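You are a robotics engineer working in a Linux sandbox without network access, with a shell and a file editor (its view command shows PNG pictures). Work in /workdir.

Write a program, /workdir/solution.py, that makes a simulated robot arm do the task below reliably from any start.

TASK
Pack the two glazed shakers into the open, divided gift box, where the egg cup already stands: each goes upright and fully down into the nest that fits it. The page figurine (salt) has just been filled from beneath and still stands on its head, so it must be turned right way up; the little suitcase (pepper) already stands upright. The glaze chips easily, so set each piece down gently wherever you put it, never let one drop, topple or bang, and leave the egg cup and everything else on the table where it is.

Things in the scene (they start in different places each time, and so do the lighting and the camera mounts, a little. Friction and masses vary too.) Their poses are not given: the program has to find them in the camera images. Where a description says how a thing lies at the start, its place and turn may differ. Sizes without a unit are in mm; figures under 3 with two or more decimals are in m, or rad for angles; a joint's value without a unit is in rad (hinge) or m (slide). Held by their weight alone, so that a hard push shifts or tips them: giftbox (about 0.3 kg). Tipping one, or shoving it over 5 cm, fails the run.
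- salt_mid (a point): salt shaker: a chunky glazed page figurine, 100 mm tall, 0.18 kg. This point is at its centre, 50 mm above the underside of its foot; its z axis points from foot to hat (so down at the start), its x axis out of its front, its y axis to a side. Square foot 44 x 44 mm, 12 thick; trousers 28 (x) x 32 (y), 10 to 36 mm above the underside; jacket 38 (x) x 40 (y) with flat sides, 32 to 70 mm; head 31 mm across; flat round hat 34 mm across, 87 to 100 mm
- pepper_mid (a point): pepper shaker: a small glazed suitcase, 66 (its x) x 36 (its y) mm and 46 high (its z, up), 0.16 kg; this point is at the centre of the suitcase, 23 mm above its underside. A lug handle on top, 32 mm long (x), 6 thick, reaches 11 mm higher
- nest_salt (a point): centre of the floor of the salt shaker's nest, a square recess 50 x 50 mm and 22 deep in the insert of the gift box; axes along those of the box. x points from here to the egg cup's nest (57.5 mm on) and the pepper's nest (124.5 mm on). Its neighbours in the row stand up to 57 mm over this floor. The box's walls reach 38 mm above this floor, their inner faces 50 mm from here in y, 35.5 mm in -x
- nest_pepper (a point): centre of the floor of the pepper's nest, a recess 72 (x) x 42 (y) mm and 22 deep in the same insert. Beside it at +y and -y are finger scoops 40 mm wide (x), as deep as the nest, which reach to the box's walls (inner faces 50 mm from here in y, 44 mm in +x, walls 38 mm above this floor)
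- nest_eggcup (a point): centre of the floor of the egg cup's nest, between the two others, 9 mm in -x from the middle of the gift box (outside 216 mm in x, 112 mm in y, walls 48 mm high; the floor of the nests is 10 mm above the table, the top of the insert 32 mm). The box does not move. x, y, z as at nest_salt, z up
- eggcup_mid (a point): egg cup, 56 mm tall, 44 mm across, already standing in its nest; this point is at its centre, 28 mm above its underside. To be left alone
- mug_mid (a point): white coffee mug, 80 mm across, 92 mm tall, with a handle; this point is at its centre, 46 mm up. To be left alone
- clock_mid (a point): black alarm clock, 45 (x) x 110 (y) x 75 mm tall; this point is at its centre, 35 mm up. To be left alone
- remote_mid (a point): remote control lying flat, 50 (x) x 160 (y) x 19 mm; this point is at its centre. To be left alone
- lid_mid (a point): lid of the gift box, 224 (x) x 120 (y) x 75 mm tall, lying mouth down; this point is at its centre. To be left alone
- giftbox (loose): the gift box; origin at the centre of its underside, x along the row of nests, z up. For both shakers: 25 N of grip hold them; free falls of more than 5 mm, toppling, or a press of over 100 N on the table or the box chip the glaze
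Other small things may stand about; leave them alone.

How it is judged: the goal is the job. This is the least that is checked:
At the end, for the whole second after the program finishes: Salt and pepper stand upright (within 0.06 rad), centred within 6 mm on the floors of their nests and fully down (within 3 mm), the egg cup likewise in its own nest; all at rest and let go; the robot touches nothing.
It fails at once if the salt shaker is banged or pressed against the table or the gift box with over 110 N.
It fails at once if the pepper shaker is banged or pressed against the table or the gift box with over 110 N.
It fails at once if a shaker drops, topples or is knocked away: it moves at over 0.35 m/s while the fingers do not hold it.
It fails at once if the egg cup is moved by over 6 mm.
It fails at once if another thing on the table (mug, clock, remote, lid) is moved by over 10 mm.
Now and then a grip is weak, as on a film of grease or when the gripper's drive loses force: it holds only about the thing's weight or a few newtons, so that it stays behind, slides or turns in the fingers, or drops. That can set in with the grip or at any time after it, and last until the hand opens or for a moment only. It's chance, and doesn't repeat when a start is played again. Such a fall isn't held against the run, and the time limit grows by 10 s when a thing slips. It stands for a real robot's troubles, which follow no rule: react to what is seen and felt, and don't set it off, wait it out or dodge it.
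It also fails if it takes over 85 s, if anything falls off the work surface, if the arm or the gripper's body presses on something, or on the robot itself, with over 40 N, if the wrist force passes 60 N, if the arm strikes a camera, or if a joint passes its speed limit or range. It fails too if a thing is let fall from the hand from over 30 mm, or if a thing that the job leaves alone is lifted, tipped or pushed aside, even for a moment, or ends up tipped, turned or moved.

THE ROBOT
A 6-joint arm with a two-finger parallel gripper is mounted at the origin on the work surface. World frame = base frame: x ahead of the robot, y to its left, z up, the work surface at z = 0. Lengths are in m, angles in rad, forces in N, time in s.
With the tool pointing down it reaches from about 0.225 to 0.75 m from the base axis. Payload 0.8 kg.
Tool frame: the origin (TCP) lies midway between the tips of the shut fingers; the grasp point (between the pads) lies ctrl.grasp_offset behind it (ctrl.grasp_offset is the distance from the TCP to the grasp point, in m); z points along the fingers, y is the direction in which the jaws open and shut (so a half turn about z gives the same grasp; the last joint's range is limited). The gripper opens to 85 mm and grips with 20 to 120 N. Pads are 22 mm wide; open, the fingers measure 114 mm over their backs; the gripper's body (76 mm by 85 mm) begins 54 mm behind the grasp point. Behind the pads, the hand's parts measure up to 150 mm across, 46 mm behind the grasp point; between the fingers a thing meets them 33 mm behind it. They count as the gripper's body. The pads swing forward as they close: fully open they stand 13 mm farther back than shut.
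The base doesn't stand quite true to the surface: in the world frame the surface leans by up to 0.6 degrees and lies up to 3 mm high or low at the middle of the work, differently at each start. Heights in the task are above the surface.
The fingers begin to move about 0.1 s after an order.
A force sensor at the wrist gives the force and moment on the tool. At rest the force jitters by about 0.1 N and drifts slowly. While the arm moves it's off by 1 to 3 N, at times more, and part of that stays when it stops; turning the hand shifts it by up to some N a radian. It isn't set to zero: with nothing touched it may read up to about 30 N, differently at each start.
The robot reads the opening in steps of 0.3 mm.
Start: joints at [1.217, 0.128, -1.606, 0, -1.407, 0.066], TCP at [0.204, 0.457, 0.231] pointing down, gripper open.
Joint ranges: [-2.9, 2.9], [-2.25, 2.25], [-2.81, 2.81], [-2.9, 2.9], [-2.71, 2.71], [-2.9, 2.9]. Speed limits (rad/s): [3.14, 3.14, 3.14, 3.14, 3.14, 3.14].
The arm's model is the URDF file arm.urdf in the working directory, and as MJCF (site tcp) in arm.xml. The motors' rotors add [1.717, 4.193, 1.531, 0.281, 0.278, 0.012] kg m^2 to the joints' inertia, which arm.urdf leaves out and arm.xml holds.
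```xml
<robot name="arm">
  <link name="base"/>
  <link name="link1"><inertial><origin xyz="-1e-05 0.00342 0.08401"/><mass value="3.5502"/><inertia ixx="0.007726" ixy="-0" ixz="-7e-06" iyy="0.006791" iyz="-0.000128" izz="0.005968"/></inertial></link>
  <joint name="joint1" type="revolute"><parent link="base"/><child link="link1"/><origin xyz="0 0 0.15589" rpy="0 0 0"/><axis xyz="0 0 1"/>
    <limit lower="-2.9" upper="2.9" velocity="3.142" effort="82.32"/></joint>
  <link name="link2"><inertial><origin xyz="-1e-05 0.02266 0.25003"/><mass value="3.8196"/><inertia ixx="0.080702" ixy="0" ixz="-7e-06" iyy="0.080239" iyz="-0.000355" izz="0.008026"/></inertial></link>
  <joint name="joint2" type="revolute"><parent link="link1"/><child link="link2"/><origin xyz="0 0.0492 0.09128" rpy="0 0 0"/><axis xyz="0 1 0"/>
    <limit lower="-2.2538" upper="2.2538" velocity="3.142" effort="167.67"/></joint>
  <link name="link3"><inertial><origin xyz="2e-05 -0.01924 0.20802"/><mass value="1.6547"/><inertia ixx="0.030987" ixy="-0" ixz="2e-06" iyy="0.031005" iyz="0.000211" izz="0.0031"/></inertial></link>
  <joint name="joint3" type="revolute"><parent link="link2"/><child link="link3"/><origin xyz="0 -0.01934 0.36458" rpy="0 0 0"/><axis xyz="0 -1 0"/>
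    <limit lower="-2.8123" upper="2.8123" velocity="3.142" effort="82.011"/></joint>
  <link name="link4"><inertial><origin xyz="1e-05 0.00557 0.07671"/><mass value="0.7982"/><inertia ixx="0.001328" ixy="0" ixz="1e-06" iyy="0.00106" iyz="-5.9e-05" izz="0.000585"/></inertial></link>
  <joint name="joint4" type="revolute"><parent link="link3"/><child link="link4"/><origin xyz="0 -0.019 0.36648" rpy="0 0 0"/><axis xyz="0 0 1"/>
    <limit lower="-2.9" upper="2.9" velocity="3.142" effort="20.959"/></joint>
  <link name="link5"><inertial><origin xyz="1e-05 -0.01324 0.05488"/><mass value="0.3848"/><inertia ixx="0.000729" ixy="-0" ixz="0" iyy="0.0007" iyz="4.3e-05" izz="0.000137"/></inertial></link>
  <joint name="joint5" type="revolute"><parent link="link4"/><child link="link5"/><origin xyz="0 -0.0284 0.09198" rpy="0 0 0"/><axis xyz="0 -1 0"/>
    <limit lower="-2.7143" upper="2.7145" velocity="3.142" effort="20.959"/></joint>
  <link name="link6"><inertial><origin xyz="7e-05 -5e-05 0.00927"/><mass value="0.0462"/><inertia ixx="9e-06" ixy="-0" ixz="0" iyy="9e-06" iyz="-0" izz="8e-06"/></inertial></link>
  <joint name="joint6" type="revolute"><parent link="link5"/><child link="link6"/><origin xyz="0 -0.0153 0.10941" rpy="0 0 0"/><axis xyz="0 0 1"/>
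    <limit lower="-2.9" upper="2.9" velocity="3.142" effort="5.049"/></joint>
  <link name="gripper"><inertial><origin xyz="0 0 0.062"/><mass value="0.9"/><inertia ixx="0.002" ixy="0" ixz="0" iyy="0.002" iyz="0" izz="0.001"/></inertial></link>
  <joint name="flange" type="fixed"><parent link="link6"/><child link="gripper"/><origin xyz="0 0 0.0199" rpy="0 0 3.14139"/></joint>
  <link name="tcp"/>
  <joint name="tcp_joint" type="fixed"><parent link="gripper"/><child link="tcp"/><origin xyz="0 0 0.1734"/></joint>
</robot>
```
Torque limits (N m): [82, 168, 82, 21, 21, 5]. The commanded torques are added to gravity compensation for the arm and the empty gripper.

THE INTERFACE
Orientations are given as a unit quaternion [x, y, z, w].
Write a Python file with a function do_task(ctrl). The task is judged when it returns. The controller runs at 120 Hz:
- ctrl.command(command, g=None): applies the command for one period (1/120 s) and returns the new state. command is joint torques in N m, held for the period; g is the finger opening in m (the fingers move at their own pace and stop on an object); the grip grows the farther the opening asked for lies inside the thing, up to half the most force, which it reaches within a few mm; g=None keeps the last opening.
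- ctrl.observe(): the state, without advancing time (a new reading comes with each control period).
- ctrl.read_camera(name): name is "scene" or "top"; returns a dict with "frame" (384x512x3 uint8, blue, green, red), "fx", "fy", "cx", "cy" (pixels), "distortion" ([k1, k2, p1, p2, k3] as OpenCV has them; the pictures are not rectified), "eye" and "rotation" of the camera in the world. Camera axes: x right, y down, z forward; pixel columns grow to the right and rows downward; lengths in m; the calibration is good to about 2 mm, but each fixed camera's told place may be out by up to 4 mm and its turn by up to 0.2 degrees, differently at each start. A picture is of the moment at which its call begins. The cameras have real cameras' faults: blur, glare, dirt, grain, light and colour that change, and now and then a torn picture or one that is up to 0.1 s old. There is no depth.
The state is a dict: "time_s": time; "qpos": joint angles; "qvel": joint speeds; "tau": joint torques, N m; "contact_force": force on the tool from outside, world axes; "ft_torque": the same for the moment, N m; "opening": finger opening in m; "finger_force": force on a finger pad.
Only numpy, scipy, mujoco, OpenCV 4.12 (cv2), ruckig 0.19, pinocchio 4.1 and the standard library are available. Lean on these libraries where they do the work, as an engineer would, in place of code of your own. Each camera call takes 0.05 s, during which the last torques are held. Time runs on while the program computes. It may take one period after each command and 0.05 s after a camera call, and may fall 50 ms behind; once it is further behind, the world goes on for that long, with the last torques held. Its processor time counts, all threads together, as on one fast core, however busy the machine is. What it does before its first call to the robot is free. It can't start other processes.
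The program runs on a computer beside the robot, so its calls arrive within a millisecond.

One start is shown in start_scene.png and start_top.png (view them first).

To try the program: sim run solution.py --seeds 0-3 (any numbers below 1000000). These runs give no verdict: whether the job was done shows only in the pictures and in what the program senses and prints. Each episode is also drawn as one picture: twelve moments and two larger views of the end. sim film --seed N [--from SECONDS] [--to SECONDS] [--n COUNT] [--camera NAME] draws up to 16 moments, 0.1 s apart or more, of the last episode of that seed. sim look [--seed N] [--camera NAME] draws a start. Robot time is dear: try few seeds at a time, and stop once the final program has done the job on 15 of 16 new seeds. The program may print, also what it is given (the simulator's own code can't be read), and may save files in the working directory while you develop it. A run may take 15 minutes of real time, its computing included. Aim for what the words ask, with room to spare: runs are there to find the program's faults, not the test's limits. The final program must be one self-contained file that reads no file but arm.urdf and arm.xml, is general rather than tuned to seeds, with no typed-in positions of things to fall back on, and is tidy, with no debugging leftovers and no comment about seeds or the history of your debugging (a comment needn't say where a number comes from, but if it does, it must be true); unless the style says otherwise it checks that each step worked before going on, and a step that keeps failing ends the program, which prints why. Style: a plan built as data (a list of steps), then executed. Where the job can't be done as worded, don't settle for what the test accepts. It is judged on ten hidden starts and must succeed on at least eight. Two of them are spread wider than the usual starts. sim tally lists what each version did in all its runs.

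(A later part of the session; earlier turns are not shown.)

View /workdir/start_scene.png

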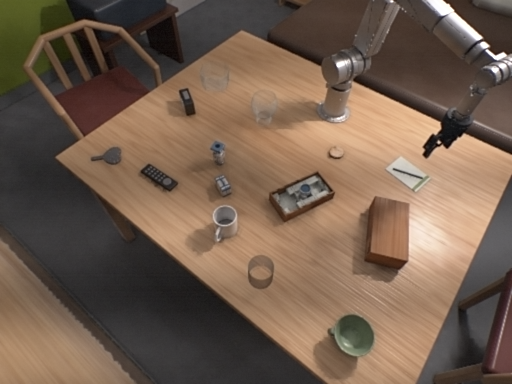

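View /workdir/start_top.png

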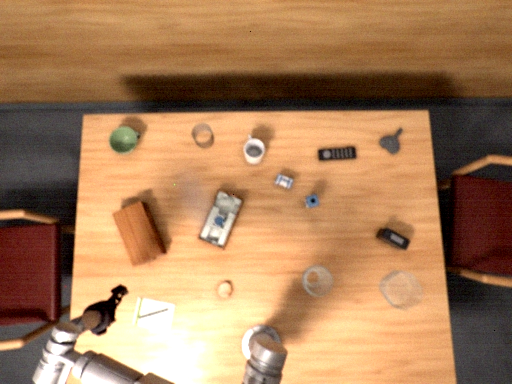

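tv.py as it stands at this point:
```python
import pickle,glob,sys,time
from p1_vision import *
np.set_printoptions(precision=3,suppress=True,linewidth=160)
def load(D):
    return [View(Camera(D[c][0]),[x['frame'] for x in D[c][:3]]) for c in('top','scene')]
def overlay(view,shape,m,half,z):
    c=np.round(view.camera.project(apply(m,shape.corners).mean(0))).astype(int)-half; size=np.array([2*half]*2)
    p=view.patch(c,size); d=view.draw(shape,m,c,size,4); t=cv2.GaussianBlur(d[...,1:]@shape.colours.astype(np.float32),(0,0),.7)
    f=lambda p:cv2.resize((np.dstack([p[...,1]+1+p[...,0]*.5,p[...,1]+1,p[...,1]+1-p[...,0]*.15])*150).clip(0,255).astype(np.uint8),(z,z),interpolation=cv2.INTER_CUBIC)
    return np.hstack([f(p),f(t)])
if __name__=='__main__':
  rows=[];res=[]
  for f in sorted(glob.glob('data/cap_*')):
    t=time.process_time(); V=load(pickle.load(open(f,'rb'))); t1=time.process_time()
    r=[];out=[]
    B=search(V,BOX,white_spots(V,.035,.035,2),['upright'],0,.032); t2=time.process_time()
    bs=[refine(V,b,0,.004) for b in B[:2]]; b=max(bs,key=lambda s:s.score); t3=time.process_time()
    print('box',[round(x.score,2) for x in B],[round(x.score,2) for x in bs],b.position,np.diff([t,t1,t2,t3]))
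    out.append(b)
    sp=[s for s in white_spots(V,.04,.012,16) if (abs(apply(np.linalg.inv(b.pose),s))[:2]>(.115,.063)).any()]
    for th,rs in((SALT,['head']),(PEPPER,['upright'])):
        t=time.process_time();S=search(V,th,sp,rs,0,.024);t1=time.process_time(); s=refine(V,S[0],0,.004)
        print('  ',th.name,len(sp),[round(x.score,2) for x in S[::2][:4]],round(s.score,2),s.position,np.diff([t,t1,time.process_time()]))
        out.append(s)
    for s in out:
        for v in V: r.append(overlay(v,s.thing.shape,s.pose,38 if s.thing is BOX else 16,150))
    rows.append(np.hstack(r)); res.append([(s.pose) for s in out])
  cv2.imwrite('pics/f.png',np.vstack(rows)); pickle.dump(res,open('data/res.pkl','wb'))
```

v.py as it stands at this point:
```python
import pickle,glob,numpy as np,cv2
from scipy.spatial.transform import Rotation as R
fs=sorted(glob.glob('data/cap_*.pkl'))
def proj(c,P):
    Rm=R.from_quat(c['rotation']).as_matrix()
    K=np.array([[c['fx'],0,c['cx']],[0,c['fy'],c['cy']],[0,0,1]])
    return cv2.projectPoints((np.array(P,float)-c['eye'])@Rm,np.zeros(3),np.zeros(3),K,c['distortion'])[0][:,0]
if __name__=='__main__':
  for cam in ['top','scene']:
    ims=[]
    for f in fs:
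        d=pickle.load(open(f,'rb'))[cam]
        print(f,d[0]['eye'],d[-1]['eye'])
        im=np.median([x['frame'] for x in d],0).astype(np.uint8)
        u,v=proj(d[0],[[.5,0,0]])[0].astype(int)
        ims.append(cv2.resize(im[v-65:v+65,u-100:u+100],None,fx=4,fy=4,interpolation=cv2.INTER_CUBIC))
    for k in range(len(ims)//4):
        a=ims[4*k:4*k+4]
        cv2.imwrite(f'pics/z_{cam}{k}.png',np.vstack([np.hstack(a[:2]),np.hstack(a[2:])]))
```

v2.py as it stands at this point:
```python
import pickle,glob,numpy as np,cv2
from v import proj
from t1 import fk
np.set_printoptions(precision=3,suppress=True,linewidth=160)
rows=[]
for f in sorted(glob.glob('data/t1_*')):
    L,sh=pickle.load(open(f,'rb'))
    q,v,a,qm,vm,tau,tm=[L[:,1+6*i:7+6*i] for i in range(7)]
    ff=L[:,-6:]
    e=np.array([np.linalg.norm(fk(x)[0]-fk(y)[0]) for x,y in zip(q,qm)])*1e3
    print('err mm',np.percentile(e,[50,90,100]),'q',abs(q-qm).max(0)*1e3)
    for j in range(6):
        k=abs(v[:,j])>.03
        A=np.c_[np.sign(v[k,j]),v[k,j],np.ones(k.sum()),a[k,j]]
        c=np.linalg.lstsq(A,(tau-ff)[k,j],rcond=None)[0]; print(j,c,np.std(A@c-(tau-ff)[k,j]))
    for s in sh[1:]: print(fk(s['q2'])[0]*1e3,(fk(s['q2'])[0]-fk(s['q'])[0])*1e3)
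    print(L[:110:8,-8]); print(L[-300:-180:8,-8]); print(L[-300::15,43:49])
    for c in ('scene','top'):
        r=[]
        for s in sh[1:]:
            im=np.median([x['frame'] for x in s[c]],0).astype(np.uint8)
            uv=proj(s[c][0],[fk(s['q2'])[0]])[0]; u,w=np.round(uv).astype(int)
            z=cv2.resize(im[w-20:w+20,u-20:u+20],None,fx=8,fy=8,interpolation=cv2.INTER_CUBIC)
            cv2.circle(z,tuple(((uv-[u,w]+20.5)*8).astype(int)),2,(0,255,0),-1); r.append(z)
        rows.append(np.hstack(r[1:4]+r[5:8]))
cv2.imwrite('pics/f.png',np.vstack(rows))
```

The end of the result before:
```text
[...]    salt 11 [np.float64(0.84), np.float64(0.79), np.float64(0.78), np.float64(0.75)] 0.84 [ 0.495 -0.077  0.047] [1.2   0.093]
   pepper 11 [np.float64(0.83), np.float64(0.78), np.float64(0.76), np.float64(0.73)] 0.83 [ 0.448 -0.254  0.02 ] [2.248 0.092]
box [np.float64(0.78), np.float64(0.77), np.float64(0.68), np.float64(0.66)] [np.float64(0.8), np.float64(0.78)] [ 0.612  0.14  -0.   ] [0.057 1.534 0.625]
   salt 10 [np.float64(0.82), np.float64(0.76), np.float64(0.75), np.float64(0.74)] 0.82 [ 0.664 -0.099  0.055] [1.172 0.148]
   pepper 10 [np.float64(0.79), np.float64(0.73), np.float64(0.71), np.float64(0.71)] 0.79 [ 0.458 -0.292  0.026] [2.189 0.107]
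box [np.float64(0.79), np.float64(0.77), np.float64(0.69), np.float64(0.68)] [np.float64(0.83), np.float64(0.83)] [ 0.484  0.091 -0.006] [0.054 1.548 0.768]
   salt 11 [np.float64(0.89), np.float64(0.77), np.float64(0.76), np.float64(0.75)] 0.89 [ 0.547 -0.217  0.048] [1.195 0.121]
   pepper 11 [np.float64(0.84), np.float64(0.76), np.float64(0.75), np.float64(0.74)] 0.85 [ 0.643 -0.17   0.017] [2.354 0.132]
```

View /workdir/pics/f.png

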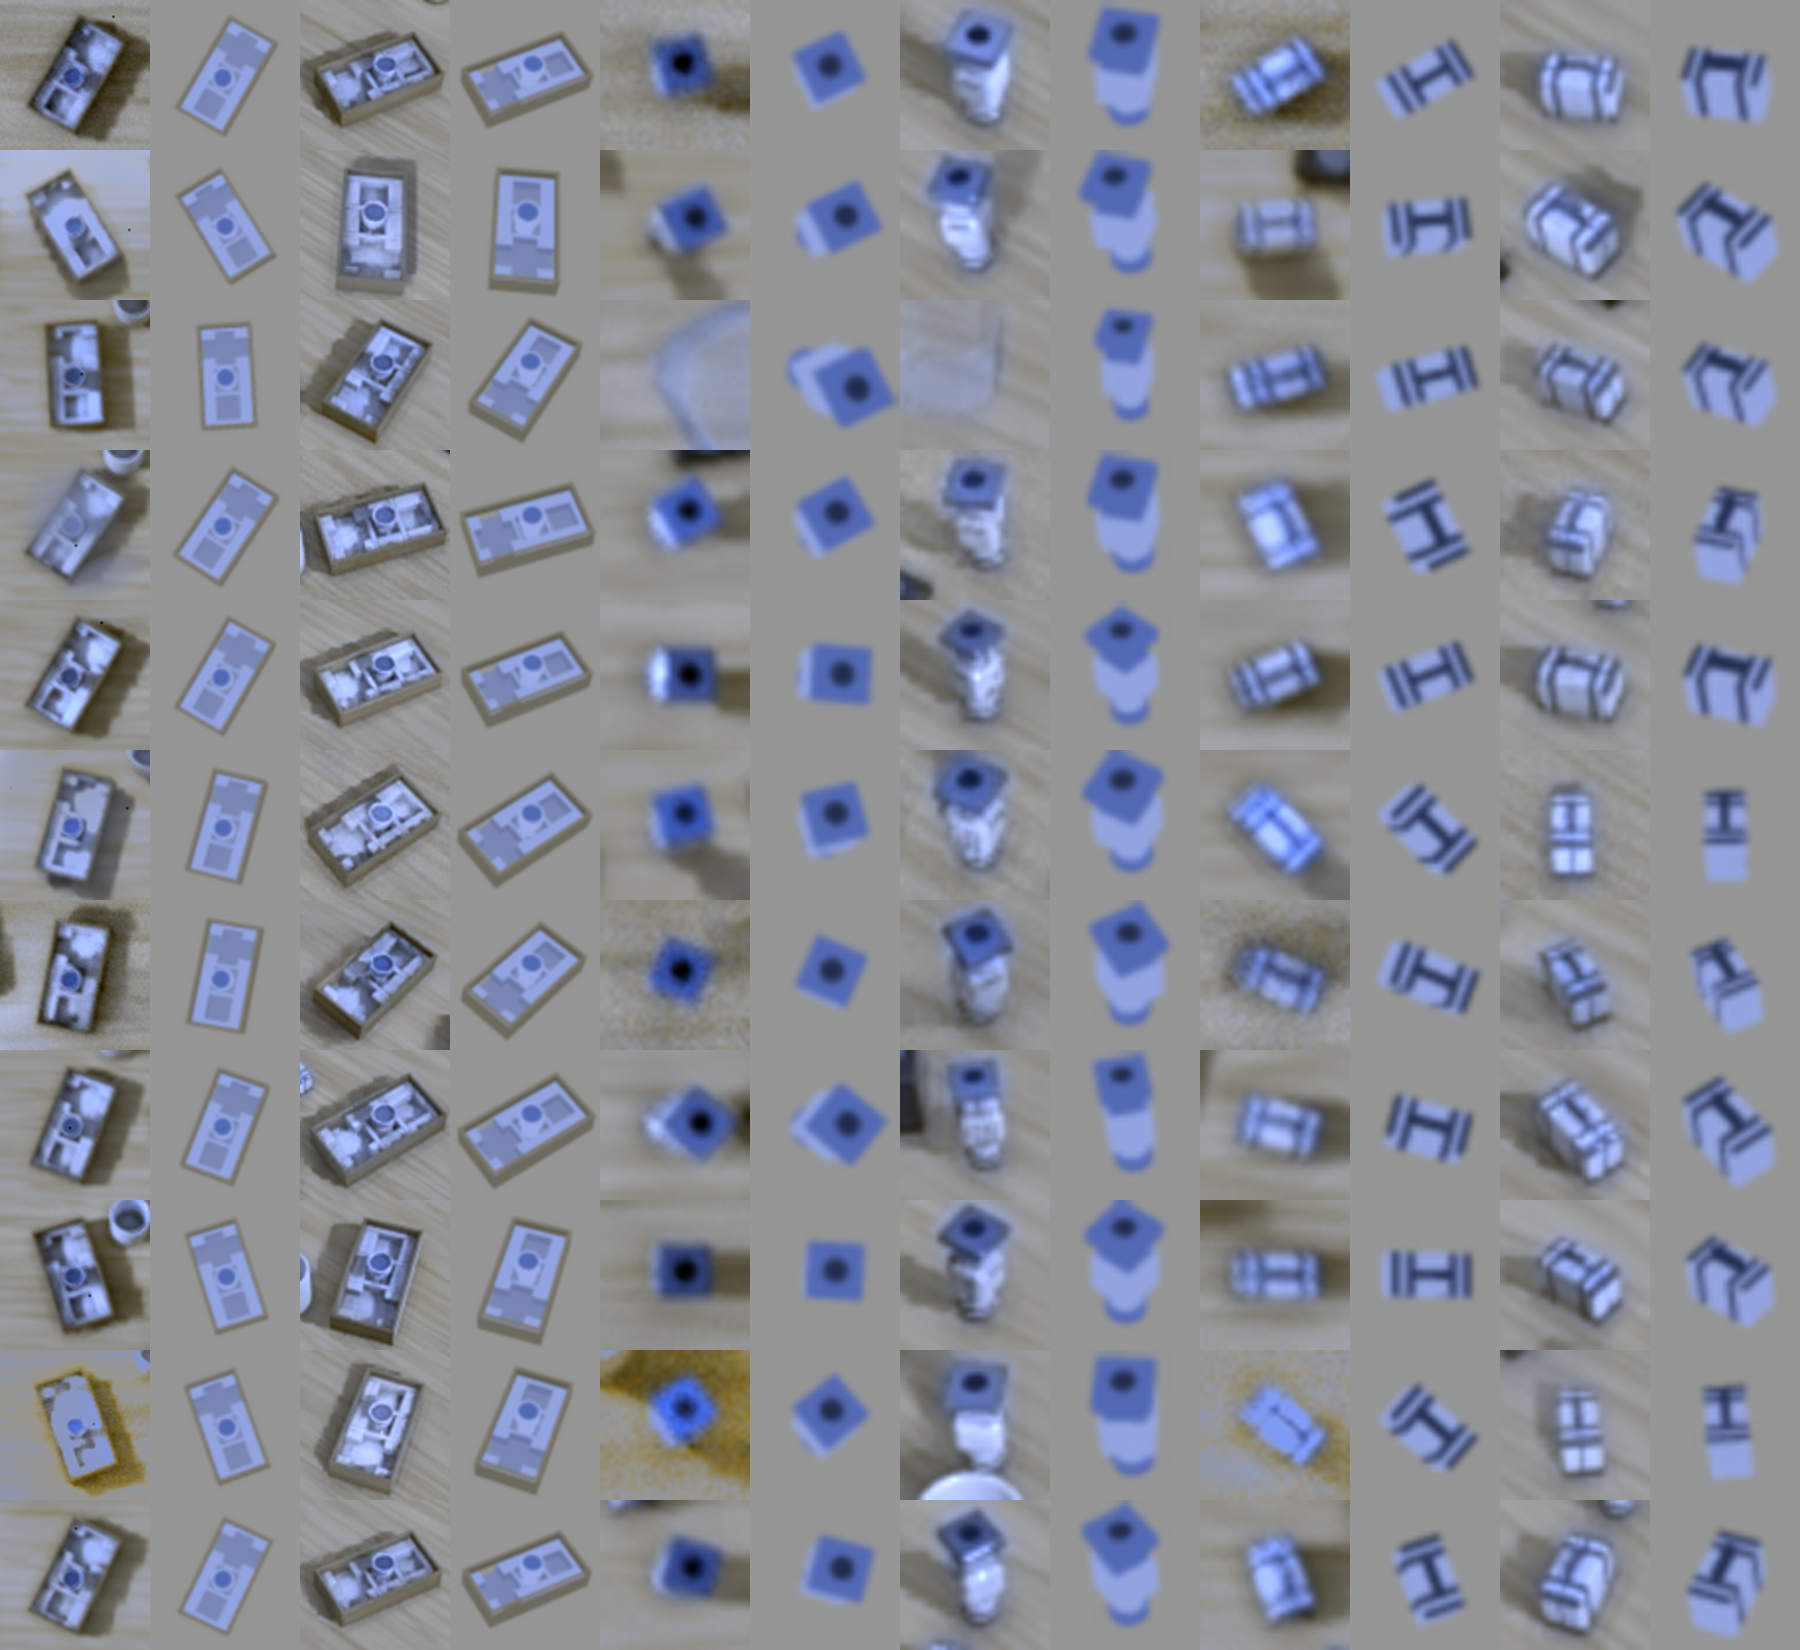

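```bash
cd /workdir; cat > tv2.py <<'E'
from tv import *
res=pickle.load(open('data/res.pkl','rb'))
Ds=[pickle.load(open(f,'rb')) for f in sorted(glob.glob('data/cap_*'))]
Vs=[load(D) for D in Ds]
def avg(k,o,a,b,ha,hb,step,syms,cams=(0,1),n=None):
    A,B=np.meshgrid(np.arange(-ha,ha+.01,step),np.arange(-hb,hb+.01,step)); P=(np.array(o)+A[...,None]*a+B[...,None]*b)*MM
    acc=[]
    for i,(V,r) in enumerate(zip(Vs,res)):
        if k==1 and i==2: continue
        for c in cams:
          for s in range(syms):
            m=r[k]@pose(rotation=turn(Z,2*np.pi*s/syms))
            if n is not None:
                d=V[c].camera.eye-m[:3,3]
                if (m[:3,:3]@n)@d/np.linalg.norm(d)<.4: continue
            acc.append(V[c].camera.sample(V[c].features,apply(m,P)))
    p=np.mean(acc,0)
    return (np.dstack([p[...,1]+1+p[...,0]*.5,p[...,1]+1,p[...,1]+1-p[...,0]*.15])*150).clip(0,255).astype(np.uint8)
r1=np.hstack([avg(0,(0,0,z),X,Y,120,70,.4,1,c) for z,c in((32,(0,)),(32,(1,)),(48,(0,1)))])
r2=np.hstack([avg(0,(-9,0,66),X,Y,40,40,.25,1),avg(2,(0,0,23),X,Y,40,40,.25,2),avg(2,(0,18,0),X,-Z,40,40,.25,2,n=Y),avg(2,(33,0,0),Y,-Z,40,40,.25,2,n=X),avg(1,(0,0,-50),X,Y,40,40,.25,4),avg(1,(19,0,0),Y,Z,40,60,.375,4,n=X)])
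W=max(r1.shape[1],r2.shape[1]); pad=lambda r:np.pad(r,((0,0),(0,W-r.shape[1]),(0,0)))
cv2.imwrite('pics/f.png',np.vstack([pad(r1),pad(r2)]))
for k,th in enumerate((BOX,SALT,PEPPER)):
  for c in (0,1):
    cols=sorted(set(map(tuple,th.shape.colours))); Mx=np.array([[tuple(a)==b for b in cols] for a in th.shape.colours],np.float32); out=[]
    for i,(V,r) in enumerate(zip(Vs,res)):
        if k==1 and i==2: continue
        v=V[c]; co,si=v.window(apply(r[k],th.shape.corners),3); d=cv2.GaussianBlur(v.draw(th.shape,r[k],co,si,6),(0,0),.8)[...,1:].reshape(-1,len(Mx))@Mx
        out.append(np.linalg.lstsq(d,v.patch(co,si).reshape(-1,2),rcond=None)[0])
    print(th.name,c); print(np.c_[cols,np.median(out,0),np.std(out,0)])
E
OMP_NUM_THREADS=1 python tv2.py
```

View /workdir/pics/f.png

```text
gift box 0
[[-0.15  -0.4   -0.266 -0.742  0.401  0.506]
 [-0.15  -0.3   -0.542 -1.027  0.384  0.632]
 [-0.15  -0.2   -0.164 -0.395  0.259  0.181]
 [ 0.6   -0.2    0.079 -0.736  0.265  0.258]
 [ 0.6   -0.1    0.606 -0.057  0.063  0.052]
 [ 0.8    0.1    0.619 -0.026  0.062  0.072]
 [ 0.8    0.15   0.56  -0.255  0.107  0.092]
 [ 1.    -0.3    0.863 -0.451  0.182  0.116]]
gift box 1
[[-0.15  -0.4   -0.073 -0.437  0.088  0.097]
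 [-0.15  -0.3   -0.201 -0.403  0.06   0.088]
 [-0.15  -0.2   -0.073 -0.466  0.073  0.056]
 [ 0.6   -0.2    0.474 -0.3    0.129  0.176]
 [ 0.6   -0.1    0.688  0.021  0.064  0.087]
 [ 0.8    0.1    0.645  0.037  0.046  0.072]
 [ 0.8    0.15   0.663 -0.168  0.059  0.084]
 [ 1.    -0.3    0.919 -0.272  0.073  0.081]]
salt 0
[[ 0.45  -0.7    0.34  -0.929  0.232  0.091]
 [ 0.8    0.1    0.358 -0.057  0.505  0.21 ]
 [ 1.    -0.3    0.918 -0.412  0.209  0.073]]
salt 1
[[ 0.45  -0.7    0.641 -0.765  0.087  0.064]
 [ 0.8    0.1    0.537  0.041  0.086  0.089]
 [ 1.    -0.3    0.7   -0.266  0.057  0.048]]
pepper 0
[[ 0.45  -0.7    0.801 -0.322  0.267  0.136]
 [ 0.8    0.1    0.833  0.024  0.18   0.084]]
pepper 1
[[ 0.45  -0.7    0.699 -0.312  0.133  0.077]
 [ 0.8    0.1    0.569 -0.     0.111  0.084]]
```

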